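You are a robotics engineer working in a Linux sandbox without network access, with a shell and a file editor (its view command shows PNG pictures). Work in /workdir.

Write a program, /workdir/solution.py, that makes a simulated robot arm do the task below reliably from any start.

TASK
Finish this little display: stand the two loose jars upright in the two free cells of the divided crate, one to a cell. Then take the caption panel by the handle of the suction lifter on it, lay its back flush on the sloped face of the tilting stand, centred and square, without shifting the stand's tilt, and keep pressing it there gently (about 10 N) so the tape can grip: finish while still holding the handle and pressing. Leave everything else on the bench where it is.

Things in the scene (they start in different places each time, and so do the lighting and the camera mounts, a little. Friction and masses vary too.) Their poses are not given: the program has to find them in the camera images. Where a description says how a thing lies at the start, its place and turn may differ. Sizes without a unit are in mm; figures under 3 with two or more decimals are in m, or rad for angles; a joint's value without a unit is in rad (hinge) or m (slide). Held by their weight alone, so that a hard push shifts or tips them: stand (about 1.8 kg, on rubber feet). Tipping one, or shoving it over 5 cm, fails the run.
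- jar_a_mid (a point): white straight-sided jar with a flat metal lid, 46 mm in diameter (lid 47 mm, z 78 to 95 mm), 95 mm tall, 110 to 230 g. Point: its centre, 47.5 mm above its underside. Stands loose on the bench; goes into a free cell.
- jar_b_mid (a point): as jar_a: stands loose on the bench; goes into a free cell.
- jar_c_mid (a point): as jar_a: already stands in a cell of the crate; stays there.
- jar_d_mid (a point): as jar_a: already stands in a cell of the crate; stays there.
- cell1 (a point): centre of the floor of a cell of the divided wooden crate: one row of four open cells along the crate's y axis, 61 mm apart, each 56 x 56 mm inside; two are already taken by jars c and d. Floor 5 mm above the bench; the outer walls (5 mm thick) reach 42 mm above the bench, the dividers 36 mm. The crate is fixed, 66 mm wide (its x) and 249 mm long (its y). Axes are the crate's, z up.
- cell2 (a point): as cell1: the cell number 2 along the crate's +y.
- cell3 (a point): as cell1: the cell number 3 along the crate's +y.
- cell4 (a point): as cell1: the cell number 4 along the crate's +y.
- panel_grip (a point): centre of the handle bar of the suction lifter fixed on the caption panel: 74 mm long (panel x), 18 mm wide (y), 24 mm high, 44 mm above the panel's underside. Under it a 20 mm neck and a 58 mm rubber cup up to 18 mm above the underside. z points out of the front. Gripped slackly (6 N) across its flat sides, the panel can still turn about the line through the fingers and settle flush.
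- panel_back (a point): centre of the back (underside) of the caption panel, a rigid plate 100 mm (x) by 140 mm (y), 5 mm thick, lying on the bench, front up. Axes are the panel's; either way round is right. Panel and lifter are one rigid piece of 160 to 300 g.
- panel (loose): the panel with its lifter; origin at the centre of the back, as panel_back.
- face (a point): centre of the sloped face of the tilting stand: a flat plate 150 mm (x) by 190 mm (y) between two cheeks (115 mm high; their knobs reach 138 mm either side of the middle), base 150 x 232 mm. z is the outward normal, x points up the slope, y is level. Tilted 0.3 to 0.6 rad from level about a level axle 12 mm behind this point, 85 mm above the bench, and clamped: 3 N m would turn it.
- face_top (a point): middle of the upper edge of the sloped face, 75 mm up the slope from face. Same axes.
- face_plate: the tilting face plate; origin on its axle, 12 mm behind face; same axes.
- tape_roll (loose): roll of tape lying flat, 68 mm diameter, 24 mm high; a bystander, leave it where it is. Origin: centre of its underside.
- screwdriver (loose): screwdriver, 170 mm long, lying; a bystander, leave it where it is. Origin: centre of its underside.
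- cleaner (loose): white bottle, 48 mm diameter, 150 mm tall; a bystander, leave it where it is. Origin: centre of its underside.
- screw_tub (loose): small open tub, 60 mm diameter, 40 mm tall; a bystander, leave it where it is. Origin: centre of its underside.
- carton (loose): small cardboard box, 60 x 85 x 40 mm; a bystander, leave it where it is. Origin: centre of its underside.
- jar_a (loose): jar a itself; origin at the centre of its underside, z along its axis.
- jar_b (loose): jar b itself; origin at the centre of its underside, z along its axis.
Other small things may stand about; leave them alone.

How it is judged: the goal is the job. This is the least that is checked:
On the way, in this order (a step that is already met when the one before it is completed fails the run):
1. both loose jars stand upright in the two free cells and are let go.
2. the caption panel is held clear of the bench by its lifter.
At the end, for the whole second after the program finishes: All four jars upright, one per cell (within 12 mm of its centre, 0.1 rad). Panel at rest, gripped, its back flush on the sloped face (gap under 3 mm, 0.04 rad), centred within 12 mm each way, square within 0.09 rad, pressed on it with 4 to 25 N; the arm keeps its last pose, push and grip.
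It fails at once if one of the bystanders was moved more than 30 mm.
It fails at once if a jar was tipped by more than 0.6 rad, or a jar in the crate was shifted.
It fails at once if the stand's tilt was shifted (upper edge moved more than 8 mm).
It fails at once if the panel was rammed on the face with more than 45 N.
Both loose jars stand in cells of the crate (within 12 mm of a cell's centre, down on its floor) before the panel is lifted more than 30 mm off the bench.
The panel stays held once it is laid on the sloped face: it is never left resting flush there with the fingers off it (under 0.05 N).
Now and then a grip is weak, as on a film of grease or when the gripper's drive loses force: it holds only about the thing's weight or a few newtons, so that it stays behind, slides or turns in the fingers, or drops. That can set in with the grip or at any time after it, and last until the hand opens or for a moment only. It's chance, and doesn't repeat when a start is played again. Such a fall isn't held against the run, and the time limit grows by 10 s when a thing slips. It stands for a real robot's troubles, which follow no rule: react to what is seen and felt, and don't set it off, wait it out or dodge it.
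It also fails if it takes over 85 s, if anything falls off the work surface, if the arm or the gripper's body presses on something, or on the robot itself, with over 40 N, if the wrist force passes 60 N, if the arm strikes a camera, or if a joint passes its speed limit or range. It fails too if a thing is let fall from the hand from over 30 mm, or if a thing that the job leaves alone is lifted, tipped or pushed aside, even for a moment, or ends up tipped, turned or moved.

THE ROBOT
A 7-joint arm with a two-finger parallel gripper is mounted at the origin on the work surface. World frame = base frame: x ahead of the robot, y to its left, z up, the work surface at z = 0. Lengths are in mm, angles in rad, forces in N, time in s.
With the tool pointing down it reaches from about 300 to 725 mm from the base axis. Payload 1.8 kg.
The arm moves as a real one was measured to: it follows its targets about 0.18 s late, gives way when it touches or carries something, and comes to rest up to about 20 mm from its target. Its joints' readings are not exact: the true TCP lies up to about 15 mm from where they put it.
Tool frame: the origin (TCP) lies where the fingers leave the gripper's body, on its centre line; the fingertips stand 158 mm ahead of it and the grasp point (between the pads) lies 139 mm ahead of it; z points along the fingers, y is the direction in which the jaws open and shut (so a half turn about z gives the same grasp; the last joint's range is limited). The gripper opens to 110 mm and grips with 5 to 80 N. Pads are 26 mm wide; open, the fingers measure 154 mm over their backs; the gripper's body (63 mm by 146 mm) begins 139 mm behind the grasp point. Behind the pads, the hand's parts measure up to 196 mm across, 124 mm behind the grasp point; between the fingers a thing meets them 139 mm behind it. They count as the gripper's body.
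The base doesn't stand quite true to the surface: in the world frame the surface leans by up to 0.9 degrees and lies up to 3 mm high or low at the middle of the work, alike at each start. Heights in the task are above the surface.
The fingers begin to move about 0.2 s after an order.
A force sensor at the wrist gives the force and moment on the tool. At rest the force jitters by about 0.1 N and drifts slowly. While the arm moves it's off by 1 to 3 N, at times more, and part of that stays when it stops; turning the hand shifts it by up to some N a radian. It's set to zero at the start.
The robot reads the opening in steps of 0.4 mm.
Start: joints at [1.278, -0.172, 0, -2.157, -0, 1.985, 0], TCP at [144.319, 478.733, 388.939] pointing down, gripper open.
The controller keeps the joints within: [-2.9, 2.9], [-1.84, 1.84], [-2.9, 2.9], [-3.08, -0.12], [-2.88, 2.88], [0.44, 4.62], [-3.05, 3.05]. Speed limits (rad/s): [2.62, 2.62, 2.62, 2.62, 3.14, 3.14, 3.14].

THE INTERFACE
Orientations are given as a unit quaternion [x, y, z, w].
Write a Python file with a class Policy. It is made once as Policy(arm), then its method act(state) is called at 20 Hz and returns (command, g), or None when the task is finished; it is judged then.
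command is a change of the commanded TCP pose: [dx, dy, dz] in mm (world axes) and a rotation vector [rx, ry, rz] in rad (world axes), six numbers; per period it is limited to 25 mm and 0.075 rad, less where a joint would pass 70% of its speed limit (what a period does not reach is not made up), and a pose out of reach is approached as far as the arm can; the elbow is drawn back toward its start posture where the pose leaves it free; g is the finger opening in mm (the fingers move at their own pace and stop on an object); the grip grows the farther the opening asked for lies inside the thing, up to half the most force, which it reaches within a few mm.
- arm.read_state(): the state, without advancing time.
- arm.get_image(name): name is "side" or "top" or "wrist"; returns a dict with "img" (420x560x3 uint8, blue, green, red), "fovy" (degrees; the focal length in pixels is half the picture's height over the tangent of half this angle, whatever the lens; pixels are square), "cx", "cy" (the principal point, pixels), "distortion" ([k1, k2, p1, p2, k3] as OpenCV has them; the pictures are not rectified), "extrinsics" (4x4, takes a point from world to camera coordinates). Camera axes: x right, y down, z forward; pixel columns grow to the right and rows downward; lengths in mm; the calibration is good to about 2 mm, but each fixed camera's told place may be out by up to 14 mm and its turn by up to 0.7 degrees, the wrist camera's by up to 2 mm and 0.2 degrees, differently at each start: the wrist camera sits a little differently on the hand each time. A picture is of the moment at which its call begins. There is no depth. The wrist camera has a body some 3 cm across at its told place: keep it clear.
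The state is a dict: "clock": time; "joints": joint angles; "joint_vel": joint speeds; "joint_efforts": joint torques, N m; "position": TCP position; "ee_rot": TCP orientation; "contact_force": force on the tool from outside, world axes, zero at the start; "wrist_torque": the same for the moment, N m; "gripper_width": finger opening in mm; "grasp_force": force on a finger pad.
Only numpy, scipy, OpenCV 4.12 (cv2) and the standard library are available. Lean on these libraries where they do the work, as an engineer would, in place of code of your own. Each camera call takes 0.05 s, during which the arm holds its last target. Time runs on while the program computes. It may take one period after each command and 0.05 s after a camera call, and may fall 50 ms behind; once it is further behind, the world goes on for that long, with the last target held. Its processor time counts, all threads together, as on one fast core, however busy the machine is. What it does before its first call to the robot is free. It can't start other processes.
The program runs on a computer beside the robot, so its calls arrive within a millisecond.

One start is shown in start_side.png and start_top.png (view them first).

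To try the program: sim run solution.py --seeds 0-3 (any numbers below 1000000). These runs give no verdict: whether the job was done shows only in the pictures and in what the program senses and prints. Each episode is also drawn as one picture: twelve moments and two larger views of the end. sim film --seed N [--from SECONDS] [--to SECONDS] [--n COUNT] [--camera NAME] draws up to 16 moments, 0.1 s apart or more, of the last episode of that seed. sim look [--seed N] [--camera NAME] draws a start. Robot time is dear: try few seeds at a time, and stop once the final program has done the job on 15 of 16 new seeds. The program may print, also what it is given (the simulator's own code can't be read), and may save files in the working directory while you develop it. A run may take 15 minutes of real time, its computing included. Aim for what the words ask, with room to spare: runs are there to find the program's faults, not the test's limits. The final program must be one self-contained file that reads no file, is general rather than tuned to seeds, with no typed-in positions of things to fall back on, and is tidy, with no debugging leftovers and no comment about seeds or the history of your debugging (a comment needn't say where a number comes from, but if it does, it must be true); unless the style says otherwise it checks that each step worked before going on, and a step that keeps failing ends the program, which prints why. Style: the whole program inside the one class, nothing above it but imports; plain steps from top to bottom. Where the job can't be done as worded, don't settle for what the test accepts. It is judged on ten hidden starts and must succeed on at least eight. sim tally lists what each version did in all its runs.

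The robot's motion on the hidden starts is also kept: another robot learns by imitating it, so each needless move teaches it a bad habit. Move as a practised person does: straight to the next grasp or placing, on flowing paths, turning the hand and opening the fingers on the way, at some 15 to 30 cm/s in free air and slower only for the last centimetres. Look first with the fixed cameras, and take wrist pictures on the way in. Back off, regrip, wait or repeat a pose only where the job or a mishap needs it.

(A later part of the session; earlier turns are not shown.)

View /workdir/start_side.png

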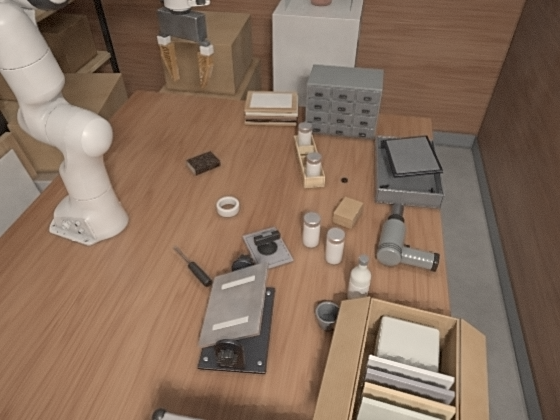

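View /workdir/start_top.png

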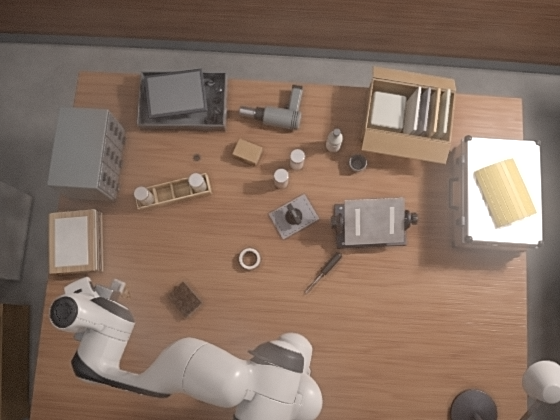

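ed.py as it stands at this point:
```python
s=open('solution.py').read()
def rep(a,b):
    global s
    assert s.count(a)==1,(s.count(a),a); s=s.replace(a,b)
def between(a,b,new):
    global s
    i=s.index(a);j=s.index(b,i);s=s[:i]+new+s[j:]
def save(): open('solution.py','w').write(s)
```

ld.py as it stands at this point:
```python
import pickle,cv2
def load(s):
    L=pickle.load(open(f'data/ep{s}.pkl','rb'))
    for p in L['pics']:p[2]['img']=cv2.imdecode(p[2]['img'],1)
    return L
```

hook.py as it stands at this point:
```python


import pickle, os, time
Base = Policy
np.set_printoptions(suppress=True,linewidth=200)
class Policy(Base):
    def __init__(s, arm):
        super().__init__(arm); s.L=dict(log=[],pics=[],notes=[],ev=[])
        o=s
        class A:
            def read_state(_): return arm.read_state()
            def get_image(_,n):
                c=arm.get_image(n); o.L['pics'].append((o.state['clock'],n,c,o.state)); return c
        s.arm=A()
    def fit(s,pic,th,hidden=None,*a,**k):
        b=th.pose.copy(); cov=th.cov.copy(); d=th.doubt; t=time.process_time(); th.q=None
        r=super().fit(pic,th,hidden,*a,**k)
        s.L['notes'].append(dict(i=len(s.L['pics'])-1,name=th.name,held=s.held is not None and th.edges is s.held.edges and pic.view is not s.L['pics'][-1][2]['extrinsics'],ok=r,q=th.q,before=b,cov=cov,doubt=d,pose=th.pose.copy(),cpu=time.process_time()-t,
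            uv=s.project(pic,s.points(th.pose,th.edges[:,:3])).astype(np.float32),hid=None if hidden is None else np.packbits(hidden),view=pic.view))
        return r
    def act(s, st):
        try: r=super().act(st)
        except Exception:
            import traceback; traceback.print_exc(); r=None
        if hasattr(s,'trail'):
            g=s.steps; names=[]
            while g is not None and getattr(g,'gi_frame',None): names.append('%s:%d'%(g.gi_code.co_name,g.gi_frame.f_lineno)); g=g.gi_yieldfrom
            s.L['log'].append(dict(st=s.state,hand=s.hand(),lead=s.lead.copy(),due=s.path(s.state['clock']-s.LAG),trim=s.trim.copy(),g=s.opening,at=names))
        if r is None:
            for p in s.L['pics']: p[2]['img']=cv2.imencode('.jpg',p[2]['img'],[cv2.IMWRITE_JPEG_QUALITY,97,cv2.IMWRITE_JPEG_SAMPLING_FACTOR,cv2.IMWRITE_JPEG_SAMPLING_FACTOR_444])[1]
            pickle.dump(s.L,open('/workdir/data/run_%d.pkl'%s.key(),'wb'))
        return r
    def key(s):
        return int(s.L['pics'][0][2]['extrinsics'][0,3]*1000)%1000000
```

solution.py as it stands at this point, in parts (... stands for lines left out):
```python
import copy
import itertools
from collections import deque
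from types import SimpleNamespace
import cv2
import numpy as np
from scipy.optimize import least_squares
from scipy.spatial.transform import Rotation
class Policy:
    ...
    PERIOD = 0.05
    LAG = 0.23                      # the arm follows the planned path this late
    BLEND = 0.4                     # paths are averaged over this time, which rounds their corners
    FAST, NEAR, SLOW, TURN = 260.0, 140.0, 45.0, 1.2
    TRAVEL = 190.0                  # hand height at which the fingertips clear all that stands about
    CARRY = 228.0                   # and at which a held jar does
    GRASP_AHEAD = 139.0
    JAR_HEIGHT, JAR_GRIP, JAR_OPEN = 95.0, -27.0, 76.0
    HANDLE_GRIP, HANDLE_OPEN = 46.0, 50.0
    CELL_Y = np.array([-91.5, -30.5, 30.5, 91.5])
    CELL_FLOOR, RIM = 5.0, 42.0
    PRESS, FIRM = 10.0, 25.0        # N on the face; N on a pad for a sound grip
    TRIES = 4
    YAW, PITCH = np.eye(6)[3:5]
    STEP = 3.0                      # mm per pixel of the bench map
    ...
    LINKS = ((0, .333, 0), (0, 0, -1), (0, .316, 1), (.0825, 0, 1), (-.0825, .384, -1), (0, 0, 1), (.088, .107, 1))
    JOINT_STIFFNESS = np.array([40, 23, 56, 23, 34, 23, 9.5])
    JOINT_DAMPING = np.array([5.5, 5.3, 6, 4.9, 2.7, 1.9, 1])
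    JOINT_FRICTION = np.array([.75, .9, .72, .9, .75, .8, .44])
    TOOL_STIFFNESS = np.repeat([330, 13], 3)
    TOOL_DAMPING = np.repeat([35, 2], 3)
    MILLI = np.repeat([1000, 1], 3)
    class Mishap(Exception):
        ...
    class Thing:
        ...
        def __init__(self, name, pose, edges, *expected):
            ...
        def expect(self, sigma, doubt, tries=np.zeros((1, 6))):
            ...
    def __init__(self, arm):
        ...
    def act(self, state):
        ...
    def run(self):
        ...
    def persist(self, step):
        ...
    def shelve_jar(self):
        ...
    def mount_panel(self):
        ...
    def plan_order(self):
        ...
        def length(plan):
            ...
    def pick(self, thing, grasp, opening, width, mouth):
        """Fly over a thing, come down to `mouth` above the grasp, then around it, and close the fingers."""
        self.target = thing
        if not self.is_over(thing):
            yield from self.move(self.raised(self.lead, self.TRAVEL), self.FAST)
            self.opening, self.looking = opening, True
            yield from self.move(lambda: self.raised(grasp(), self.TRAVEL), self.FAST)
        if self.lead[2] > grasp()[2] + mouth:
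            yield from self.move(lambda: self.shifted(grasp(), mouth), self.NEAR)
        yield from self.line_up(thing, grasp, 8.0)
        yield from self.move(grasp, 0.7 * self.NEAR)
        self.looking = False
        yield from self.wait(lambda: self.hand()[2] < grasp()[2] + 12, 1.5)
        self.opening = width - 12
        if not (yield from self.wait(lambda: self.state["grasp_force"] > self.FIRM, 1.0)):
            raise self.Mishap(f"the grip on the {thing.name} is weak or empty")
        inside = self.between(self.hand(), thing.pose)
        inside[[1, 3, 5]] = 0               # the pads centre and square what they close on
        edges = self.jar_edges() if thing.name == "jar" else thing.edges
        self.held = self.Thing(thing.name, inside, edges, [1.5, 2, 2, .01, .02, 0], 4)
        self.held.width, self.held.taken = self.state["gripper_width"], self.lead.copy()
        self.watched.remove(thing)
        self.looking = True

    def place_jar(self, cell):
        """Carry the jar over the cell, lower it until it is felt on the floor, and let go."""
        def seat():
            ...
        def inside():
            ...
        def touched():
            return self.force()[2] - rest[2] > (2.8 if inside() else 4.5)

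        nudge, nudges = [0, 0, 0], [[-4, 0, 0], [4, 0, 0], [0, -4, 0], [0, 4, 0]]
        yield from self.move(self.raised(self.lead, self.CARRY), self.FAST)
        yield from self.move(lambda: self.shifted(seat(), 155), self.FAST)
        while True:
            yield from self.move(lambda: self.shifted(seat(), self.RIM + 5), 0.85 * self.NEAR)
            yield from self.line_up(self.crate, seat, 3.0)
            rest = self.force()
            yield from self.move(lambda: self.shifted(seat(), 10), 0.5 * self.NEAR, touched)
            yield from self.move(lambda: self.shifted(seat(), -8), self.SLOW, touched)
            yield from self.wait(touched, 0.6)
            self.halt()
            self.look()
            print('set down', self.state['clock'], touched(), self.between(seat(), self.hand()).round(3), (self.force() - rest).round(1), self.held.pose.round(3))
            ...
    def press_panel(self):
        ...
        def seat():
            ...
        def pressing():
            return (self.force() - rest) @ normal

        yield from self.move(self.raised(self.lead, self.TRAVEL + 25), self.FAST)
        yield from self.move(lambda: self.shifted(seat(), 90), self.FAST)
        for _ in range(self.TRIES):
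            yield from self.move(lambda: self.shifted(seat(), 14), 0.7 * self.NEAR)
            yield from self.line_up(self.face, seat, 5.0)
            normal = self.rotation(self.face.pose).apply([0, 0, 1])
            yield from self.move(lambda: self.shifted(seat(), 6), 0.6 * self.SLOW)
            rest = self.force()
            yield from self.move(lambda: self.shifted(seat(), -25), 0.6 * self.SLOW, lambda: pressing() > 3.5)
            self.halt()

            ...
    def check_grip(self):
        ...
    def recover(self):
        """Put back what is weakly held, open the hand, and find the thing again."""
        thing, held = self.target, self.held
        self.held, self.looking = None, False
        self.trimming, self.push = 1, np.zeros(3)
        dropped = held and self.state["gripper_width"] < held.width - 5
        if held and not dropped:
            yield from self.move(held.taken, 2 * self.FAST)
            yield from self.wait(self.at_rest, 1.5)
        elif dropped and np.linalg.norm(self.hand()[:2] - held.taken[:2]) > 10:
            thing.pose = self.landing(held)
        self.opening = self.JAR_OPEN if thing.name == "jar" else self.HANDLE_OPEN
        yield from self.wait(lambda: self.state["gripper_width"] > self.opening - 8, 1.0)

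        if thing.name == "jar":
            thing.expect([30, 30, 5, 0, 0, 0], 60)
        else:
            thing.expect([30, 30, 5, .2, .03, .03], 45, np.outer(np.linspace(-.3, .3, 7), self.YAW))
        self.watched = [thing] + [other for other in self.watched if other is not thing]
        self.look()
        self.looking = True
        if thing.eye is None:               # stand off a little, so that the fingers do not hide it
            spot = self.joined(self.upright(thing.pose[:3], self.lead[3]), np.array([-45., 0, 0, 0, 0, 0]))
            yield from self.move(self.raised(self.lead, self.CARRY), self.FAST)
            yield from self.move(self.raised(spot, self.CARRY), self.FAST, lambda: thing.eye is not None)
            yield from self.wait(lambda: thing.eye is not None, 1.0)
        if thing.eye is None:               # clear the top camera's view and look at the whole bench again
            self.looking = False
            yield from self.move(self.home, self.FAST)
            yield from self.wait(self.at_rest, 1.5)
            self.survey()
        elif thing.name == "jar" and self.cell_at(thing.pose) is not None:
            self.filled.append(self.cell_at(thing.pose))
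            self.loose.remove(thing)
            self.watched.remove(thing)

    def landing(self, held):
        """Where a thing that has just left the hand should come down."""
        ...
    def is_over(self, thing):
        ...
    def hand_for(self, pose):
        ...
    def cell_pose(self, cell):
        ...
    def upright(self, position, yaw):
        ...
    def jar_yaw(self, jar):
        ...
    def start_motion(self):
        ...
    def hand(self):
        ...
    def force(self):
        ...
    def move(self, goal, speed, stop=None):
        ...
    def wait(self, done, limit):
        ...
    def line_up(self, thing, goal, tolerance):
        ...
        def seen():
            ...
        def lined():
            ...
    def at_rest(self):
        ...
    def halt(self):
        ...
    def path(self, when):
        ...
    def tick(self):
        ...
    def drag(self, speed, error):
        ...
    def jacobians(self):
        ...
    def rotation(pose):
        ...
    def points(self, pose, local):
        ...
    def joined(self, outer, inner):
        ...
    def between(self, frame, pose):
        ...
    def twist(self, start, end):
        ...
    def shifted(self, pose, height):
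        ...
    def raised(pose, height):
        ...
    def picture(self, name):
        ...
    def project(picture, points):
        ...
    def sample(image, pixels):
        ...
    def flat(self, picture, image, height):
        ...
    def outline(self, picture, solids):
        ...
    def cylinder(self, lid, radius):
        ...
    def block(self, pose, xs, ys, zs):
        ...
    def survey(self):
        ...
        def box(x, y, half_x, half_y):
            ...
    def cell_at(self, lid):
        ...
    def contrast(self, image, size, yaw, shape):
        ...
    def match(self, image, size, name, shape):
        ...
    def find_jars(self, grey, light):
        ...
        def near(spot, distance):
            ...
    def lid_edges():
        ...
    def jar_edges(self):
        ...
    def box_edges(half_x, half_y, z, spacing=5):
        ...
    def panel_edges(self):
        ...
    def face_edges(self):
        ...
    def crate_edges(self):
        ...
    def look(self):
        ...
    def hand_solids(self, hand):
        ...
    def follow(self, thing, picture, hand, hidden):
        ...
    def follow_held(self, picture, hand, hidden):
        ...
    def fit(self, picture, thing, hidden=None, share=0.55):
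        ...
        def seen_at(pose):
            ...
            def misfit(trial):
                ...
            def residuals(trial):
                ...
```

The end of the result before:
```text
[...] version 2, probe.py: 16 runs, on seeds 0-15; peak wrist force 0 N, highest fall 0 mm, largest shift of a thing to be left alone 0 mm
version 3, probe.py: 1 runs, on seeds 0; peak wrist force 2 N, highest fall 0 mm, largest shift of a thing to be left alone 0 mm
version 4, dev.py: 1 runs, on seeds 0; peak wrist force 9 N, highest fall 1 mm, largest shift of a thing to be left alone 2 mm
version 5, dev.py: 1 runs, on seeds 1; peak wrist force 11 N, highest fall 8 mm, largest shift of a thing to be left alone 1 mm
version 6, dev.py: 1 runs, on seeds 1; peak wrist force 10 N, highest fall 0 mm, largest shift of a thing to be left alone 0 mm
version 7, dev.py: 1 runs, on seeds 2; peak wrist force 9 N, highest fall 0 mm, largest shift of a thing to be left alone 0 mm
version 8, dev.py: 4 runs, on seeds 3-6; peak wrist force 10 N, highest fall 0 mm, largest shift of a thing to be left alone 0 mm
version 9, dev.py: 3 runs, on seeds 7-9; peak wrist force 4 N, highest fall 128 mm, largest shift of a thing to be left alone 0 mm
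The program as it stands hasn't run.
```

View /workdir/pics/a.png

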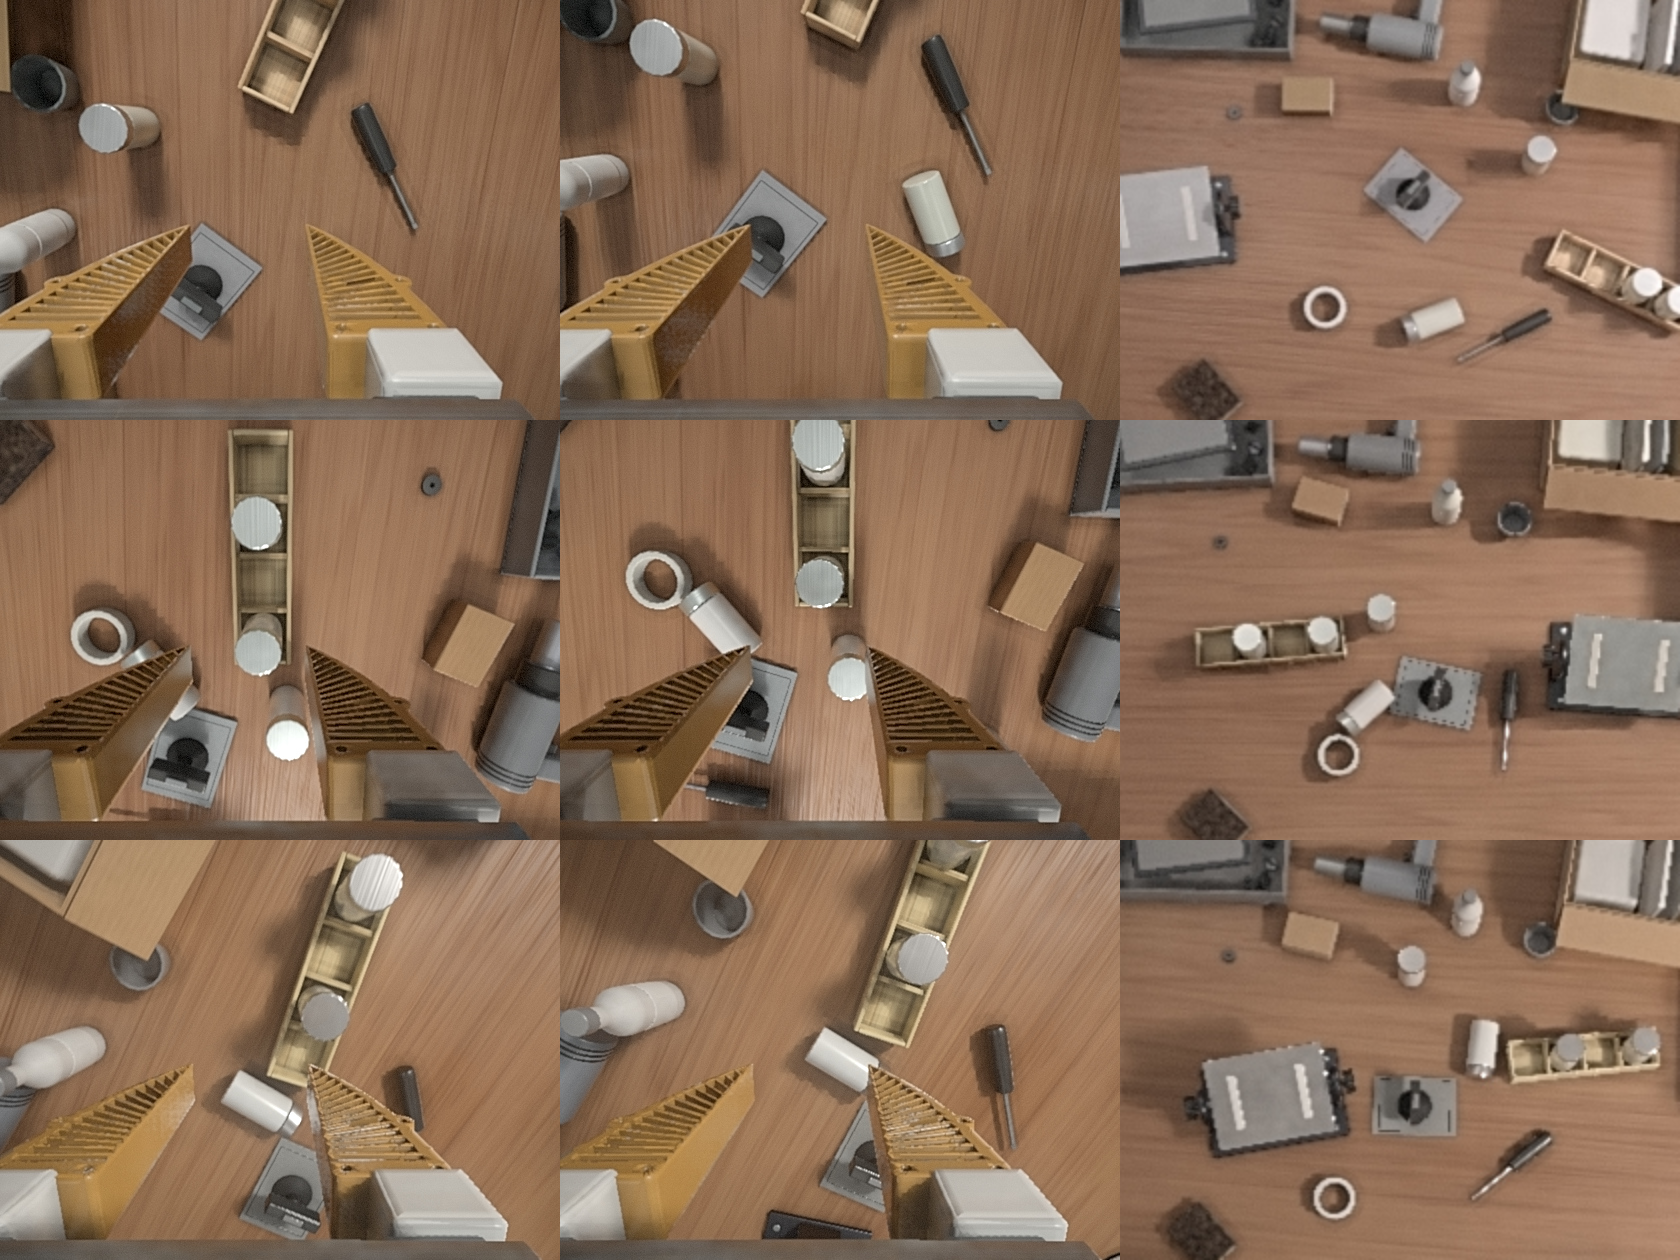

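```bash
cd /workdir; python3 - <<'E'
from ed import *
rep("""        self.watched.remove(thing)
        self.looking = True

    def place_jar""","""        self.watched.remove(thing)
        self.looking = True
        yield from self.move(self.shifted(self.lead, 14), 0.4 * self.NEAR)      # take its weight gently

    def place_jar""")
rep("            yield from self.move(held.taken, 2 * self.FAST)\n","            self.halt()\n            yield from self.move(held.taken, 0.5 * self.NEAR)\n")
save()
h=open('hook.py').read()
h=h.replace("        if r is None:\n","        if r is None:\n            print('KEY',s.key(),'min grip',min([(round(l['st']['grasp_force']),round(l['st']['clock'],1)) for l in s.L['log'] if l['held']] or [0]))\n").replace("at=names)","at=names,held=s.held is not None)")
open('hook.py','w').write(h)
E
cat > go.sh <<'E'
#!/bin/bash
cat solution.py hook.py ${EXTRA} > dev.py
sim run dev.py --seeds $1 > last.txt; grep -v -e '^[0-9]* run' -e 'printed:' last.txt | sed 's/peaks.*limit)//'
awk '/^seed [0-9]+:/{s=$2+0} /KEY/{system("mv data/run_"$2".pkl data/ep"s".pkl")}' last.txt
E
time ./go.sh 10-21
```

```text
seed 10: ran (27.48 s, 0.53 s of it while the program computed)
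  : {'wrist_N': 9.2, 'joint_speed': 0.33}
    set down 10.2917 True [ 0.151 -2.2   -1.236  0.    -0.001 -0.001] [-0.4 -0.6  3.9] [-0.727  0.157 29.774 -0.     0.006  0.   ]
    set down 17.3917 True [-0.149 -1.888 -0.238  0.001 -0.001 -0.001] [-1.7 -0.2  3.9] [ 0.062 -0.112 26.272  0.    -0.01   0.   ]
    pressed 8.710869502895362 [-1.997 -0.819 -2.191 -0.003  0.    -0.011] [  1.75    0.632 -43.928   0.004  -0.026  -0.   ]
    Done: the jars stand in the crate and the panel is pressed on the stand
    KEY 31559 min grip (40, 5.4)
seed 11: ran (28.04 s, 0.59 s of it while the program computed)
  : {'wrist_N': 11.47, 'joint_speed': 0.5}
    set down 8.55 True [ 0.671 -2.436  0.751  0.002 -0.002 -0.004] [-1.   0.2  3.6] [-0.566 -2.142 28.054  0.     0.017 -0.   ]
    set down 17.25 True [ 0.348 -2.58  -1.654  0.    -0.    -0.001] [-1.  -0.4  3.6] [ 0.181 -2.015 28.795  0.     0.019 -0.   ]
    pressed 10.628433007695744 [-0.689 -2.031 -0.3   -0.011 -0.012 -0.01 ] [ -0.684  -2.038 -45.258   0.004  -0.012  -0.   ]
    Done: the jars stand in the crate and the panel is pressed on the stand
    KEY 40142 min grip (40, 4.9)
seed 12: ran (28.22 s, 0.52 s of it while the program computed)
  : {'wrist_N': 12.44, 'joint_speed': 0.42}
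    set down 9.1333 True [ 0.677  0.167 -1.705 -0.002  0.001 -0.001] [-1.1 -0.   3.6] [ 0.462 -1.291 29.355  0.     0.004  0.   ]
    At 12.5 s the grip on the jar went weak
    set down 17.1833 True [ 0.774  0.714  0.731 -0.002  0.002  0.003] [-1.1 -0.5  3.5] [ 0.017 -1.202 27.41  -0.001  0.013  0.   ]
    pressed 10.114473112199246 [-0.977  1.543 -2.135  0.009  0.019  0.013] [ -1.405  -1.045 -47.151  -0.003   0.024  -0.   ]
    Done: the jars stand in the crate and the panel is pressed on the stand
    KEY 39373 min grip (40, 4.6)
seed 13: ran (28.56 s, 0.56 s of it while the program computed)
  : {'wrist_N': 10.74, 'joint_speed': 0.54}
    set down 9.1583 True [ 0.783  0.885 -1.725 -0.001  0.002  0.002] [-1.2 -0.6  3.8] [-0.259 -2.425 29.267 -0.    -0.004 -0.   ]
    set down 16.7083 True [ 1.19   1.079 -0.484  0.001 -0.001  0.003] [-0.9  0.2  3.2] [-1.949 -2.389 27.601 -0.     0.001  0.   ]
    pressed 10.0590344106047 [ 0.833  1.541 -0.637  0.003 -0.015 -0.004] [  0.325  -2.34  -45.723  -0.     -0.003  -0.   ]
    Done: the jars stand in the crate and the panel is pressed on the stand
    KEY 53211 min grip (40, 4.7)
seed 14: ran (26.72 s, 0.53 s of it while the program computed)
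  : {'wrist_N': 9.39, 'joint_speed': 0.44}
    set down 9.4917 True [ 1.441  0.342 -1.498 -0.006 -0.     0.001] [-1.3 -0.8  4.1] [-0.354 -1.658 26.614 -0.    -0.009 -0.   ]
    set down 16.5417 True [ 1.845  0.728 -1.969 -0.002  0.001  0.001] [-0.  -0.1  3. ] [-2.061 -1.565 26.812  0.    -0.001  0.   ]
    pressed 11.064327462199694 [ 1.914 -0.287 -1.036 -0.     0.004 -0.002] [ -3.53   -1.081 -47.322   0.001   0.068  -0.   ]
    Done: the jars stand in the crate and the panel is pressed on the stand
    KEY 31215 min grip (20, 22.4)
seed 15: ran (29.03 s, 0.58 s of it while the program computed)
  : {'wrist_N': 26.02, 'joint_speed': 0.46}
    set down 9.775 True [ 1.093 -1.485 -1.79  -0.002 -0.006 -0.002] [ 0.1 -0.5  3.1] [-0.714  1.405 28.072  0.001  0.023 -0.   ]
    set down 18.375 True [-0.289 -2.167 -0.005 -0.002 -0.002 -0.001] [-0.8 -0.8  3.2] [-0.532  0.914 25.788  0.     0.006 -0.   ]
    pressed 9.894179472005643 [ 0.222 -1.515 -0.785 -0.014  0.011 -0.007] [ -1.172   1.03  -44.416   0.007   0.018  -0.   ]
    Done: the jars stand in the crate and the panel is pressed on the stand
    KEY 21929 min grip (40, 5.0)
seed 16: ran (27.84 s, 0.54 s of it while the program computed)
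  : {'wrist_N': 22.49, 'joint_speed': 0.36}
    set down 9.1417 True [ 1.43   0.415 -0.718 -0.005 -0.002  0.001] [-0.7  0.2  3.1] [ 0.435 -1.205 27.972  0.    -0.007  0.   ]
    set down 16.5917 True [ 1.451  0.764 -1.098 -0.002  0.002  0.002] [0.  0.1 3.1] [-1.899 -1.152 27.721 -0.     0.012  0.   ]
    pressed 10.26734642705076 [-1.162 -0.099 -1.87   0.007  0.005  0.013] [ -0.803  -1.177 -46.829  -0.002   0.003  -0.   ]
    Done: the jars stand in the crate and the panel is pressed on the stand
    KEY 995884 min grip (40, 5.0)
seed 17: ran (29.32 s, 0.53 s of it while the program computed)
  : {'wrist_N': 9.44, 'joint_speed': 0.33}
    set down 9.775 True [-0.254 -2.41   0.705  0.001 -0.009 -0.003] [-1.3 -0.5  4.2] [-1.122 -0.898 28.64  -0.     0.015  0.   ]
    set down 18.525 True [-0.787 -2.456  2.287 -0.003  0.    -0.005] [ 0.3 -0.6  3.5] [ 0.139 -1.127 25.827 -0.     0.003  0.   ]
    pressed 10.727687004054337 [-0.778 -2.042  0.049 -0.004  0.005 -0.009] [ -0.817  -0.718 -45.535   0.003   0.012  -0.   ]
    Done: the jars stand in the crate and the panel is pressed on the stand
    KEY 52329 min grip (40, 5.1)
seed 18: ran (27.51 s, 0.51 s of it while the program computed)
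  : {'wrist_N': 8.74, 'joint_speed': 0.38}
    set down 9.325 True [-0.634  1.319  0.161 -0.002  0.004  0.003] [-0.9  0.6  5.6] [-0.508 -1.617 26.954 -0.     0.002  0.   ]
    set down 16.825 True [ 0.807  1.038 -0.684  0.003 -0.003  0.002] [-0.4  0.2  3.2] [-2.214 -1.575 28.929  0.    -0.009  0.   ]
    pressed 11.425512780215518 [ 0.504 -0.07  -1.048  0.002 -0.001 -0.008] [ -1.677  -1.551 -45.565  -0.001   0.021  -0.   ]
    Done: the jars stand in the crate and the panel is pressed on the stand
    KEY 36069 min grip (40, 4.6)
seed 19: ran (30.41 s, 0.46 s of it while the program computed)
  : {'wrist_N': 7.79, 'joint_speed': 0.3}
    set down 9.9167 True [-0.564  1.472 -0.445 -0.003  0.004  0.003] [-0.7  0.9  4.6] [-1.782 -0.22  30.343  0.    -0.007  0.   ]
    set down 19.5167 True [ 0.777  1.137 -0.614  0.001  0.001  0.002] [-1.6  0.9  4.2] [-2.205 -0.121 28.181 -0.     0.006  0.   ]
    pressed 9.858714508398366 [ 0.931  0.153 -1.214  0.005 -0.009 -0.008] [ -0.958  -0.669 -45.148  -0.002  -0.002  -0.   ]
    Done: the jars stand in the crate and the panel is pressed on the stand
    KEY 34432 min grip (40, 4.5)
seed 20: ran (29.14 s, 0.44 s of it while the program computed)
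  : {'wrist_N': 8.74, 'joint_speed': 0.29}
    set down 9.7583 True [ 0.947  0.568 -0.059  0.001  0.003  0.001] [-0.2  0.5  4.1] [ 0.484 -1.347 29.522  0.     0.004  0.   ]
    At 14.1 s the grip on the jar went weak
    set down 19.0083 True [2.177 0.125 1.511 0.003 0.004 0.002] [-0.9  0.6  3.7] [-0.934 -1.46  28.662 -0.     0.01   0.   ]
    pressed 10.280534459451284 [ 0.547  1.055 -1.501  0.005  0.016  0.009] [ -0.763  -1.511 -45.965   0.002   0.016  -0.   ]
    Done: the jars stand in the crate and the panel is pressed on the stand
    KEY 14460 min grip (40, 4.7)
seed 21: ran (30.6 s, 0.55 s of it while the program computed)
  : {'wrist_N': 14.4, 'joint_speed': 0.28}
    set down 10.85 True [ 0.598 -1.493  2.239 -0.005 -0.001 -0.004] [-0.9 -0.2  2.8] [-0.119 -1.609 30.702 -0.     0.003  0.   ]
    set down 18.7 True [ 0.4   -1.744  0.633  0.001 -0.002 -0.001] [-0.8 -0.3  4.3] [ 0.392 -1.526 25.371  0.    -0.009  0.   ]
    pressed 10.010986728385435 [ 3.393 -4.387 -0.42  -0.013  0.008 -0.007] [ -8.19   -1.044 -48.003   0.003   0.157  -0.   ]
    Done: the jars stand in the crate and the panel is pressed on the stand
    KEY 10427 min grip (14, 15.7)
seed 10 drawn, picture: /workdir/pics/film_42_10.png
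seed 11 drawn, picture: /workdir/pics/film_42_11.png
seed 12 drawn, picture: /workdir/pics/film_42_12.png
seed 13 drawn, picture: /workdir/pics/film_42_13.png
seed 14 drawn, picture: /workdir/pics/film_42_14.png
seed 15 drawn, picture: /workdir/pics/film_42_15.png
seed 16 drawn, picture: /workdir/pics/film_42_16.png
seed 17 drawn, picture: /workdir/pics/film_42_17.png
seed 18 drawn, picture: /workdir/pics/film_42_18.png
seed 19 drawn, picture: /workdir/pics/film_42_19.png
seed 20 drawn, picture: /workdir/pics/film_42_20.png
seed 21 drawn, picture: /workdir/pics/film_42_21.png

real	3m49.326s
user	0m0.075s
sys	0m0.015s
```

```bash
cd /workdir; python3 - <<'E'
from ld import load
import numpy as np
for s in range(10,22):
    L=load(s);F=np.array([r['st']['contact_force'] for r in L['log']]);d=np.linalg.norm(np.diff(F,axis=0),axis=1)
    print(s,[('%.2f'%L['log'][i+1]['st']['clock'],round(d[i],1),L['log'][i+1]['at'][-2]) for i in np.where(d>6)[0]])
E
python3 show.py 17 ln 8.3 10 | grep -v ' H ' | cut -c1-160; python3 show.py 21 ln 15.3 18.8 | grep -v -e panel -e crate| cut -c1-160;  python3 show.py 21 ln 23 30 | cut -c1-160; sim tally | tail -3
```

```text
10 []
11 [('17.55', np.float64(6.2), 'move:348'), ('25.45', np.float64(9.3), 'press_panel:214')]
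12 [('17.18', np.float64(8.1), 'wait:355'), ('17.33', np.float64(6.3), 'wait:355'), ('25.58', np.float64(20.6), 'press_panel:214'), ('25.63', np.float64(17.3), 'press_panel:214'), ('25.68', np.float64(9.3), 'press_panel:214'), ('25.73', np.float64(8.9), 'press_panel:214')]
13 []
14 [('24.49', np.float64(7.8), 'press_panel:214'), ('24.54', np.float64(7.4), 'press_panel:214')]
15 [('26.07', np.float64(26.4), 'press_panel:214'), ('26.12', np.float64(6.7), 'press_panel:214'), ('26.23', np.float64(11.0), 'press_panel:214')]
16 [('16.59', np.float64(6.8), 'wait:355'), ('25.04', np.float64(18.8), 'press_panel:214'), ('25.14', np.float64(10.7), 'press_panel:214')]
17 [('9.78', np.float64(6.1), 'wait:355'), ('18.32', np.float64(14.3), 'wait:355'), ('18.38', np.float64(13.9), 'wait:355'), ('18.82', np.float64(6.2), 'move:348')]
18 []
19 []
20 [('26.56', np.float64(15.9), 'press_panel:214'), ('26.66', np.float64(6.6), 'press_panel:214')]
21 [('18.50', np.float64(11.8), 'wait:355'), ('18.55', np.float64(8.4), 'wait:355'), ('22.90', np.float64(6.2), 'move:348'), ('27.80', np.float64(12.0), 'press_panel:214')]
8.38   519   302   171  1688    -3   -24 |    1.0   -2.4   -2.8    -5    -1    -0 |   -0.2   -1.1   -2.2 | 34 43.8 40.0 place_jar:167 move:348
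8.53   520   304   152  1690    -5   -23 |    0.3   -1.4   -3.8    -1    -3     1 |   -0.6    0.1   -2.8 | 34 43.8 40.0 line_up:367 wait:355
8.62   520   304   141  1691    -4   -22 |   -0.4   -0.9   -3.1     1    -2     2 |   -0.8   -1.0   -1.8 | 34 43.8 40.0 place_jar:170 move:348
8.78   521   306   125  1689    -3   -24 |   -0.3   -0.3   -3.3     0    -2    -0 |   -1.1    0.1   -2.0 | 34 43.8 40.0 place_jar:170 move:348
8.88   522   306   116  1689    -3   -23 |   -0.5   -0.2   -4.2     1    -2     1 |   -0.7    0.5   -1.9 | 34 43.8 40.0 place_jar:170 move:348
8.97   522   307   110  1690    -4   -23 |   -0.3    0.0   -4.1     2    -3     1 |   -0.9   -0.1   -2.1 | 34 43.8 40.0 place_jar:170 move:348
9.12   523   307   102  1689    -3   -25 |    0.5   -0.1   -3.6     1    -3     0 |   -0.2   -0.4   -1.7 | 34 43.8 40.0 place_jar:170 move:348
9.22   523   307    97  1688    -1   -25 |    0.5   -0.4   -2.0     0    -2    -1 |   -0.3    0.3   -1.7 | 34 43.8 40.0 place_jar:171 move:348
9.38   522   307    88  1688    -0   -27 |    0.0   -0.1   -1.0    -0    -2    -2 |   -0.4   -0.1   -1.3 | 34 43.8 40.0 place_jar:171 move:348
9.47   521   308    81  1689    -0   -25 |   -0.6    0.1   -1.4     1    -2    -0 |   -0.9   -0.4   -1.7 | 34 43.8 40.0 place_jar:171 move:348
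9.57   522   309    75  1690     0   -25 |   -0.4    0.3   -1.6     2    -3     0 |   -0.8   -0.5   -1.4 | 34 43.8 40.0 place_jar:172 wait:355
9.78   524   309    69  1690     1   -28 |    1.7    0.5   -1.3     1    -3    -3 |   -1.7   -1.0    4.1 | 68 43.8 40.0 place_jar:186 wait:355
9.88   523   309    69  1690     1   -28 |    1.7    0.6   -1.3     1    -3    -3 |   -1.1   -1.2    3.5 | 68 43.8 40.0 place_jar:186 wait:355
9.97   523   309    69  1690     1   -28 |    1.6    0.6   -1.1     2    -3    -3 |   -0.6   -0.3   -1.2 | 68 43.8 40.0 place_jar:186 wait:355
8.43 panel    ok  516.5  114.3   -2.2  -83.9  -28.4  -15.0 75/103 d6
8.43 crate    ok  514.6  395.9   -3.8  116.5   -0.4   -2.7 84/93 d6
8.72 panel    ok  515.9  116.0   -1.7  -82.9  -28.6  -18.0 78/89 d6
8.72 crate    ok  513.8  396.5   -4.1  116.8   -0.6   -2.8 72/84 d6
9.03 panel    ok  515.4  116.6   -1.6  -82.6  -29.2  -18.3 78/83 d6
9.03 crate    ok  513.2  397.2   -4.1  117.1   -0.8   -3.1 62/75 d6
9.32 panel    ok  515.1  116.9   -1.4  -82.3  -29.0  -18.6 71/74 d6
9.32 crate    ok  512.8  397.6   -3.9  117.3   -1.1   -3.2 57/70 d6
9.62 panel    ok  514.8  117.2   -1.2  -82.1  -29.1  -18.9 64/66 d6
9.62 crate    ok  512.4  397.7   -3.9  117.6   -1.3   -4.4 47/66 d6
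15.35   616   167   128  1461    27   -20 |    2.2    1.6   -8.5     2     0     3 |    0.0    0.5   -3.9 | 34 43.8 40.0 place_jar:165 move:348
15.50   615   167   171  1458    26   -19 |    1.3    2.0   -4.6    -1    -1     4 |   -0.2   -0.8   -0.6 | 34 43.8 40.0 place_jar:165 move:348
15.60   614   170   197  1453    23   -24 |    1.1    2.3   -0.3    -6    -3    -1 |    0.7   -1.3   -1.4 | 34 43.8 16.7 place_jar:165 move:348
15.70   610   175   216  1450    22   -25 |    0.3    0.4    2.7    -9    -5    -2 |    2.7   -0.9    0.5 | 34 42.7 40.0 place_jar:165 move:348
15.85   600   195   229  1447    21   -27 |   -0.3   -1.8    3.3   -11    -7    -5 |    0.3   -0.1    0.4 | 34 42.7 40.0 place_jar:165 move:348
15.95   593   214   229  1447    23   -29 |    1.5   -4.3    2.9   -11    -7    -6 |    1.5   -1.3   -1.9 | 34 42.7 40.0 place_jar:165 move:348
16.10   574   253   225  1447    27   -26 |   -1.3   -0.9    0.4   -11    -5    -3 |    0.4    0.1   -1.6 | 34 42.7 40.0 place_jar:165 move:348
16.20   562   279   222  1451    29   -23 |   -3.9    1.8   -1.8    -6    -4    -0 |   -0.2    1.8   -3.1 | 34 42.7 40.0 place_jar:165 move:348
16.30   551   302   220  1451    34   -19 |   -4.4    0.9   -2.7    -6    -1     4 |    1.2   -0.5   -3.1 | 34 42.7 40.0 place_jar:167 move:348
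16.45   538   339   220  1449    34   -21 |   -1.9    1.5   -2.0    -7    -1     3 |   -1.0    1.4   -1.9 | 34 42.7 40.0 place_jar:167 move:348
16.55   532   360   219  1450    31   -24 |    0.1    1.0   -1.7    -6    -3    -1 |   -0.1   -0.1   -2.3 | 34 42.7 40.0 place_jar:167 move:348
16.70   520   383   212  1449    29   -25 |   -2.3    3.1   -2.1    -7    -4    -2 |   -0.6    0.4   -1.8 | 34 42.7 40.0 place_jar:167 move:348
16.80   516   391   204  1451    30   -23 |   -4.2    4.2   -1.4    -5    -3     1 |   -1.9    1.5   -1.1 | 34 42.7 40.0 place_jar:167 move:348
16.90   516   392   195  1453    29   -23 |   -3.3    4.0   -0.1    -3    -4     1 |   -0.5    0.3   -1.8 | 34 42.7 40.0 place_jar:167 move:348
17.05   520   388   176  1448    31   -24 |   -0.2    0.4   -1.1    -8    -3    -0 |    1.0   -0.1   -1.2 | 34 42.7 40.0 place_jar:167 move:348
17.15   521   386   164  1446    33   -23 |    0.7   -1.6   -1.5    -9    -1     0 |    1.1   -0.6   -1.0 | 34 42.7 40.0 place_jar:167 move:348
17.30   521   387   145  1448    32   -22 |    0.4   -0.9   -2.6    -8    -3     1 |    0.2    0.6   -2.8 | 34 42.7 40.0 line_up:367 wait:355
17.40   520   387   133  1449    32   -20 |   -0.3   -0.7   -2.6    -6    -3     3 |   -0.2   -0.2   -2.8 | 34 42.7 40.0 place_jar:170 move:348
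17.50   520   388   124  1451    32   -20 |   -0.3   -0.3   -2.7    -5    -3     3 |    1.1    0.3   -2.1 | 34 42.7 40.0 place_jar:170 move:348
17.65   520   388   113  1453    31   -21 |   -0.2   -0.1   -3.6    -3    -3     3 |    0.3   -0.0   -2.3 | 34 42.7 40.0 place_jar:170 move:348
17.75   520   388   108  1454    31   -21 |   -0.3    0.0   -3.1    -2    -3     3 |    0.2    0.1   -1.7 | 34 42.7 40.0 place_jar:170 move:348
17.90   520   388   102  1455    31   -23 |    0.1   -0.0   -1.7    -1    -3     1 |   -0.1   -0.3   -1.6 | 34 42.7 40.0 place_jar:170 move:348
18.00   520   388    96  1455    32   -23 |   -0.1   -0.3   -0.2    -1    -3     0 |    0.8   -0.1   -1.6 | 34 42.7 40.0 place_jar:171 move:348
18.10   520   388    90  1456    32   -24 |   -0.1   -0.2    0.4    -0    -3     0 |   -0.0    0.0   -1.4 | 34 42.7 40.0 place_jar:171 move:348
18.25   520   388    81  1457    33   -23 |   -0.1   -0.0   -1.1     0    -3     1 |   -0.2    0.0   -1.6 | 34 42.7 40.0 place_jar:171 move:348
18.35   520   388    75  1458    34   -22 |    0.1    0.2   -1.6     1    -2     2 |   -0.2    0.0   -2.2 | 34 42.7 40.0 place_jar:172 wait:355
18.50   520   389    70  1458    35   -23 |    0.6    0.5   -1.1     1    -2     1 |   -2.7   -2.4    9.7 | 34 42.7 40.0 place_jar:172 wait:355
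18.60   521   389    70  1459    34   -24 |    1.1    0.8    3.1     1    -3    -0 |   -0.4   -0.2    2.3 | 34 42.7 40.0 place_jar:172 wait:355
18.75   521   389    70  1459    35   -25 |    1.1    0.7    4.6     2    -3    -1 |   -0.7   -0.8    4.4 | 68 42.7 40.0 place_jar:186 wait:355
15.45 jar    H ok    0.4   -1.4   27.6    0.0  -13.4    0.0 20/42 d4
15.75 jar    H NO    0.4   -1.4   27.6    0.0  -13.4    0.0 15/40 d4
15.75 jar    H NO    0.4   -1.4   27.6    0.0  -13.4    0.0 20/40 d4
16.05 jar    H ok    0.9   -1.5   26.3    0.0   -4.9    0.0 20/40 d4
16.35 jar    H ok    0.9   -1.5   25.9    0.1  -11.0    0.0 29/40 d4
16.65 jar    H ok    0.8   -1.5   25.6    0.1   -8.7    0.0 24/41 d4
16.95 jar    H ok    0.7   -1.6   25.6    0.1   -7.5    0.0 26/41 d4
17.25 jar    H ok    0.6   -1.6   25.3    0.1   -7.3    0.0 30/41 d4
17.55 jar    H ok    0.5   -1.5   25.1    0.2   -8.6    0.0 33/41 d4
17.85 jar    H ok    0.5   -1.5   25.2    0.2  -10.0    0.0 32/41 d4
18.15 jar    H ok    0.4   -1.5   25.3    0.2  -10.2    0.0 32/41 d4
18.45 jar    H ok    0.5   -1.5   25.3    0.2   -8.3    0.0 27/41 d4
18.65 jar    H ok    0.4   -1.5   25.4    0.3   -8.9    0.0 24/41 d4
23.00   472   -22    45  -116   -23   -32 |   -0.4   -0.4   -0.8    -3     2    -4 |   -0.1   -1.5   -0.9 | 6 15.9 40.0 pick:150 move:348
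23.10   472   -22    45  -116   -23   -32 |   -0.4   -0.4   -0.8    -3     2    -4 |    0.1   -1.5   -1.7 | 6 15.9 40.0 pick:150 move:348
23.20   472   -22    45  -116   -22   -32 |   -0.7   -0.3   -1.6    -3     3    -4 |    0.2   -1.4   -2.9 | 6 15.9 40.0 press_panel:197 move:348
23.35   470   -21    48  -116   -19   -31 |   -1.9    0.2   -3.4    -3     6    -3 |   -0.2   -1.6   -3.5 | 6 15.9 40.0 press_panel:197 move:348
23.45   470   -20    53  -116   -18   -30 |   -2.1    0.6   -6.2    -3     7    -2 |    0.5   -1.2   -4.2 | 6 15.9 40.0 press_panel:197 move:348
23.60   471   -20    75  -114   -15   -29 |   -0.8    1.1   -7.9    -1    10    -0 |   -0.3   -0.3   -4.2 | 6 15.9 40.0 press_panel:197 move:348
23.70   474   -19    96  -114   -20   -26 |    1.7    1.4   -7.7    -1     5     2 |   -0.3   -1.6   -3.6 | 6 15.9 40.0 press_panel:197 move:348
23.80   474   -19   122  -112   -20   -26 |    2.2    1.4   -7.8     0     5     2 |    0.5   -1.3   -4.3 | 6 15.9 40.0 press_panel:198 move:348
23.95   474   -21   166  -113   -25   -26 |    2.2   -0.1   -2.7     0     0     3 |    0.7   -1.2   -2.1 | 6 15.9 40.0 press_panel:198 move:348
24.05   473   -26   189  -114   -38   -24 |    2.3    0.0   -0.4     1    -7     4 |    1.2   -0.2   -1.3 | 6 15.9 40.0 press_panel:198 move:348
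24.20   467   -44   211  -120   -69   -22 |    2.7    0.2    1.8     2   -17     4 |    0.8    0.0   -0.6 | 6 15.9 40.0 press_panel:198 move:348
24.30   459   -62   217  -129   -84   -21 |    1.0    1.1    2.3     1    -9     4 |   -0.0    0.6   -0.9 | 6 15.9 40.0 press_panel:198 move:348
24.40   451   -86   218  -138  -105   -20 |    0.7    1.9    2.4     2    -1     3 |    0.7   -0.6   -2.1 | 6 15.9 40.0 press_panel:198 move:348
24.55   437  -129   215  -156  -147   -16 |   -1.5   -4.4   -1.2    -1     1     4 |    0.3   -2.8   -2.5 | 6 15.9 40.0 press_panel:198 move:348
24.65   427  -153   213  -167  -171   -13 |   -3.4   -3.7   -3.0    -2     6     5 |    0.3   -0.6   -2.3 | 6 15.9 40.0 press_panel:198 move:348
24.80   414  -189   213  -180  -223   -10 |   -3.1   -3.1   -3.1    -2     2     6 |    0.8   -2.3   -3.8 | 6 15.9 40.0 press_panel:198 move:348
24.90   404  -212   214  -189  -255    -8 |   -3.8   -1.3   -2.7    -3     6     7 |   -0.9   -1.0   -0.8 | 6 15.9 40.0 press_panel:198 move:348
25.00   396  -234   215  -194  -293    -8 |   -2.6    0.9   -2.0    -1     5     7 |    0.9   -1.3   -1.0 | 6 15.9 40.0 press_panel:198 move:348
25.15   379  -272   215  -202  -357   -11 |   -3.8   -1.5   -2.2     0     2     5 |    1.1   -3.0   -2.0 | 6 15.9 40.0 press_panel:198 move:348
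25.25   367  -294   215  -206  -391   -15 |   -5.3    0.3   -3.0     1    11     2 |    1.2   -0.8   -2.6 | 6 15.9 40.0 press_panel:200 move:348
25.40   352  -329   215  -214  -456   -17 |   -4.5    0.9   -3.4     1     9     2 |    0.5   -3.0   -1.9 | 6 15.9 40.0 press_panel:200 move:348
25.50   344  -347   213  -223  -488   -11 |   -5.4    2.0   -4.2    -3     9     9 |   -0.2   -3.0   -1.5 | 6 15.9 40.0 press_panel:200 move:348
25.60   340  -360   209  -228  -514    -9 |   -4.9    3.1   -4.6    -4     7    11 |    0.1   -2.6   -1.5 | 6 15.9 40.0 press_panel:200 move:348
25.75   341  -372   200  -230  -532   -11 |   -4.3    2.1   -4.6    -4     5    10 |    0.3   -2.6   -1.7 | 6 16.3 26.8 press_panel:200 move:348
25.85   344  -375   192  -230  -529   -14 |   -5.1    1.4   -4.1    -4     8     8 |   -0.5   -1.5   -2.2 | 6 15.9 40.0 press_panel:200 move:348
26.00   354  -376   179  -228  -528   -17 |   -2.1    2.8   -4.7    -2     9     6 |    1.0   -1.3   -1.1 | 6 15.9 40.0 press_panel:200 move:348
26.10   359  -376   169  -225  -523   -21 |   -1.5    3.6   -5.4     1    13     3 |    1.6   -1.9   -1.4 | 6 15.9 40.0 line_up:367 wait:355
26.20   365  -378   162  -221  -536   -26 |   -0.1    3.2   -4.4     4     9    -2 |    0.9   -2.0   -2.1 | 6 15.9 40.0 line_up:367 wait:355
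26.35   369  -380   155  -214  -574   -35 |    0.2    2.5   -2.2     9    12    -8 |    0.8   -1.8   -2.2 | 6 15.9 40.0 line_up:367 wait:355
26.45   369  -381   152  -214  -595   -37 |   -2.1    1.8   -2.1     8    18    -9 |    1.3   -1.9   -1.9 | 6 15.9 40.0 line_up:367 wait:355
26.60   367  -383   149  -216  -633   -39 |   -4.3   -0.4   -2.8     4    19   -10 |    0.5   -1.5   -2.3 | 6 15.9 40.0 line_up:367 wait:355
26.70   367  -382   149  -220  -645   -31 |   -4.9    0.2   -2.9    -0    11    -1 |    0.1   -1.9   -2.7 | 6 15.9 40.0 line_up:367 wait:355
26.80   368  -381   150  -224  -655   -25 |   -3.9    0.8   -1.3    -4     4     4 |    0.4   -1.8   -1.6 | 6 15.9 40.0 press_panel:203 move:348
26.95   370  -380   151  -232  -659   -19 |   -2.1    1.3   -0.5   -11     1    10 |    0.5   -1.6   -1.7 | 6 15.9 40.0 press_panel:203 move:348
27.05   370  -380   151  -229  -658   -22 |   -1.7    1.3   -0.9    -9     3     7 |    0.4   -1.7   -1.7 | 6 15.9 40.0 press_panel:205 move:348
27.20   371  -380   148  -220  -654   -33 |   -1.9    0.7   -2.0     0     7    -4 |    1.1   -1.5   -1.9 | 6 15.9 40.0 press_panel:205 move:348
27.30   372  -381   146  -218  -652   -36 |   -2.2    0.5   -2.5     3    10    -6 |    0.6   -1.8   -2.0 | 6 15.9 40.0 press_panel:205 move:348
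27.40   373  -382   145  -217  -652   -37 |   -2.0    0.2   -2.1     3    10    -7 |    0.5   -2.1   -2.0 | 6 15.9 40.0 press_panel:205 move:348
27.55   377  -382   143  -217  -657   -35 |   -1.0    0.2   -0.8     3     5    -6 |    0.2   -2.0   -2.3 | 6 15.9 40.0 press_panel:205 move:348
27.65   378  -382   142  -217  -659   -34 |   -0.9    0.5    0.1     3     3    -4 |    0.2   -1.9   -2.3 | 6 15.9 40.0 press_panel:205 move:348
27.80   381  -386   142  -219  -665   -37 |   -0.8   -2.0    3.2     2    -3    -8 |   -6.5    2.4    8.9 | 6 15.9 40.0 mount_panel:113 press_panel:214
27.90   382  -388   143  -221  -669   -39 |    0.5   -4.9    4.3    -0    -7    -9 |   -6.7    1.1    9.0 | 6 15.9 40.0 mount_panel:113 press_panel:214
28.00   382  -388   143  -225  -670   -36 |    0.5   -5.0    4.4    -4    -8    -7 |   -3.8   -1.0    4.8 | 6 15.9 40.0 mount_panel:113 press_panel:214
28.15   382  -388   143  -229  -670   -34 |    0.5   -4.9    4.4    -9    -9    -4 |   -2.6   -1.6    3.7 | 6 15.9 40.0 mount_panel:113 press_panel:214
28.25   382  -388   143  -231  -671   -32 |    0.5   -4.9    4.4   -11    -9    -3 |   -2.5   -1.9    4.0 | 6 15.9 40.0 mount_panel:113 press_panel:214
28.40   382  -388   143  -233  -671   -31 |    0.5   -4.7    4.3   -13    -9    -1 |   -2.9   -2.2    5.0 | 6 15.9 40.0 mount_panel:113 press_panel:214
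28.50   382  -388   143  -234  -671   -30 |    0.4   -4.7    4.3   -14    -9    -1 |   -3.0   -2.4    5.2 | 6 15.9 40.0 mount_panel:113 press_panel:214
28.60   382  -388   143  -235  -671   -30 |    0.4   -4.6    4.3   -14    -9    -0 |   -3.1   -2.6    6.2 | 6 15.9 40.0 mount_panel:113 press_panel:214
28.75   382  -388   143  -235  -671   -30 |    0.4   -4.5    4.2   -15    -9    -0 |   -3.5   -2.6    7.0 | 6 15.9 40.0 mount_panel:113 press_panel:214
28.85   382  -388   143  -235  -671   -30 |    0.4   -4.5    4.2   -15    -9    -0 |   -3.5   -2.6    7.2 | 6 15.9 40.0 mount_panel:113 press_panel:214
29.00   382  -388   143  -235  -671   -30 |    0.4   -4.4    4.1   -15    -9     0 |   -3.5   -2.6    7.4 | 6 15.9 40.0 mount_panel:113 press_panel:214
29.10   382  -388   143  -235  -671   -30 |    0.4   -4.3    4.1   -15    -9    -0 |   -3.6   -2.7    7.7 | 6 15.9 40.0 mount_panel:113 press_panel:214
29.20   382  -388   142  -236  -671   -29 |    0.4   -4.3    4.1   -15    -9     0 |   -3.6   -2.8    7.6 | 6 15.9 40.0
23.25 panel  H ok   -0.3   -0.9  -45.5    4.0    2.2   -0.0 135/144 d4
23.55 panel  H ok   -0.3   -1.0  -45.4    3.8    1.6   -0.0 133/144 d4
23.85 panel  H ok   -0.3   -1.0  -45.5    3.6    2.9   -0.0 136/144 d4
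24.15 panel  H ok   -0.3   -1.1  -45.6    3.5    3.0   -0.0 137/144 d4
24.45 panel  H ok   -0.3   -1.1  -45.6    3.4    5.3   -0.0 135/144 d4
24.45 stand    ok  405.6 -396.5  100.7 -225.9 -530.9  -20.6 73/91 d22
24.75 panel  H ok   -0.3   -1.1  -45.6    3.2    5.6   -0.0 129/144 d4
24.75 stand    ok  404.6 -393.2  104.9 -221.8 -540.1  -23.5 112/140 d8
25.05 panel  H ok   -0.2   -1.1  -45.7    3.2    7.3   -0.0 108/144 d4
25.05 stand    ok  403.1 -393.4  102.9 -222.5 -533.3  -22.8 111/143 d8
25.35 panel  H ok   -0.2   -1.1  -45.7    3.1    6.2   -0.0 119/144 d4
25.35 stand    ok  401.9 -393.3  100.4 -222.3 -528.2  -25.5 95/119 d8
25.65 panel  H ok   -0.4   -1.1  -45.5    3.2    8.4   -0.0 115/143 d4
25.65 stand    ok  401.7 -393.2   98.0 -221.4 -526.4  -28.3 70/83 d8
25.95 panel  H NO   -0.4   -1.1  -45.5    3.2    8.4   -0.0 42/144 d4
25.95 panel  H ok   -7.3   -1.5  -48.5    3.2  126.0   -0.0 117/141 d4
25.95 stand    ok  402.1 -392.8   97.6 -220.6 -526.4  -29.3 75/85 d6
26.25 panel  H ok   -7.5   -1.6  -48.7    3.2  135.5   -0.0 121/141 d4
26.25 stand    ok  402.1 -391.8   98.4 -221.2 -524.6  -28.9 84/98 d6
26.55 panel  H ok   -7.5   -1.6  -48.6    3.2  138.8   -0.0 122/141 d4
26.55 stand    ok  402.2 -391.1   98.5 -221.6 -522.9  -29.2 78/91 d6
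26.85 panel  H ok   -7.5   -1.6  -48.6    3.2  139.1   -0.0 120/141 d4
27.15 panel  H ok   -7.5   -1.6  -48.7    3.2  138.4   -0.0 123/141 d4
27.45 panel  H ok   -7.5   -1.6  -48.7    3.2  137.6   -0.0 120/141 d4
27.75 panel  H ok   -7.8   -1.4  -48.4    3.2  142.4   -0.0 122/140 d4
27.75 stand    ok  402.2 -390.7   98.4 -221.5 -521.2  -30.0 78/90 d6
28.05 panel  H ok   -8.1   -1.3  -48.1    3.2  149.2   -0.0 118/138 d4
28.35 panel  H ok   -8.2   -1.1  -48.1    3.2  152.4   -0.0 120/138 d4
28.65 panel  H ok   -8.2   -1.1  -48.0    3.2  155.0   -0.0 124/138 d4
28.95 panel  H ok   -8.2   -1.0  -48.0    3.2  157.0   -0.0 121/138 d4
version 9, dev.py: 3 runs, on seeds 7-9; peak wrist force 4 N, highest fall 128 mm, largest shift of a thing to be left alone 0 mm
version 10, dev.py: 12 runs, on seeds 10-21; peak wrist force 26 N, highest fall 0 mm, largest shift of a thing to be left alone 0 mm
The program as it stands hasn't run.
```

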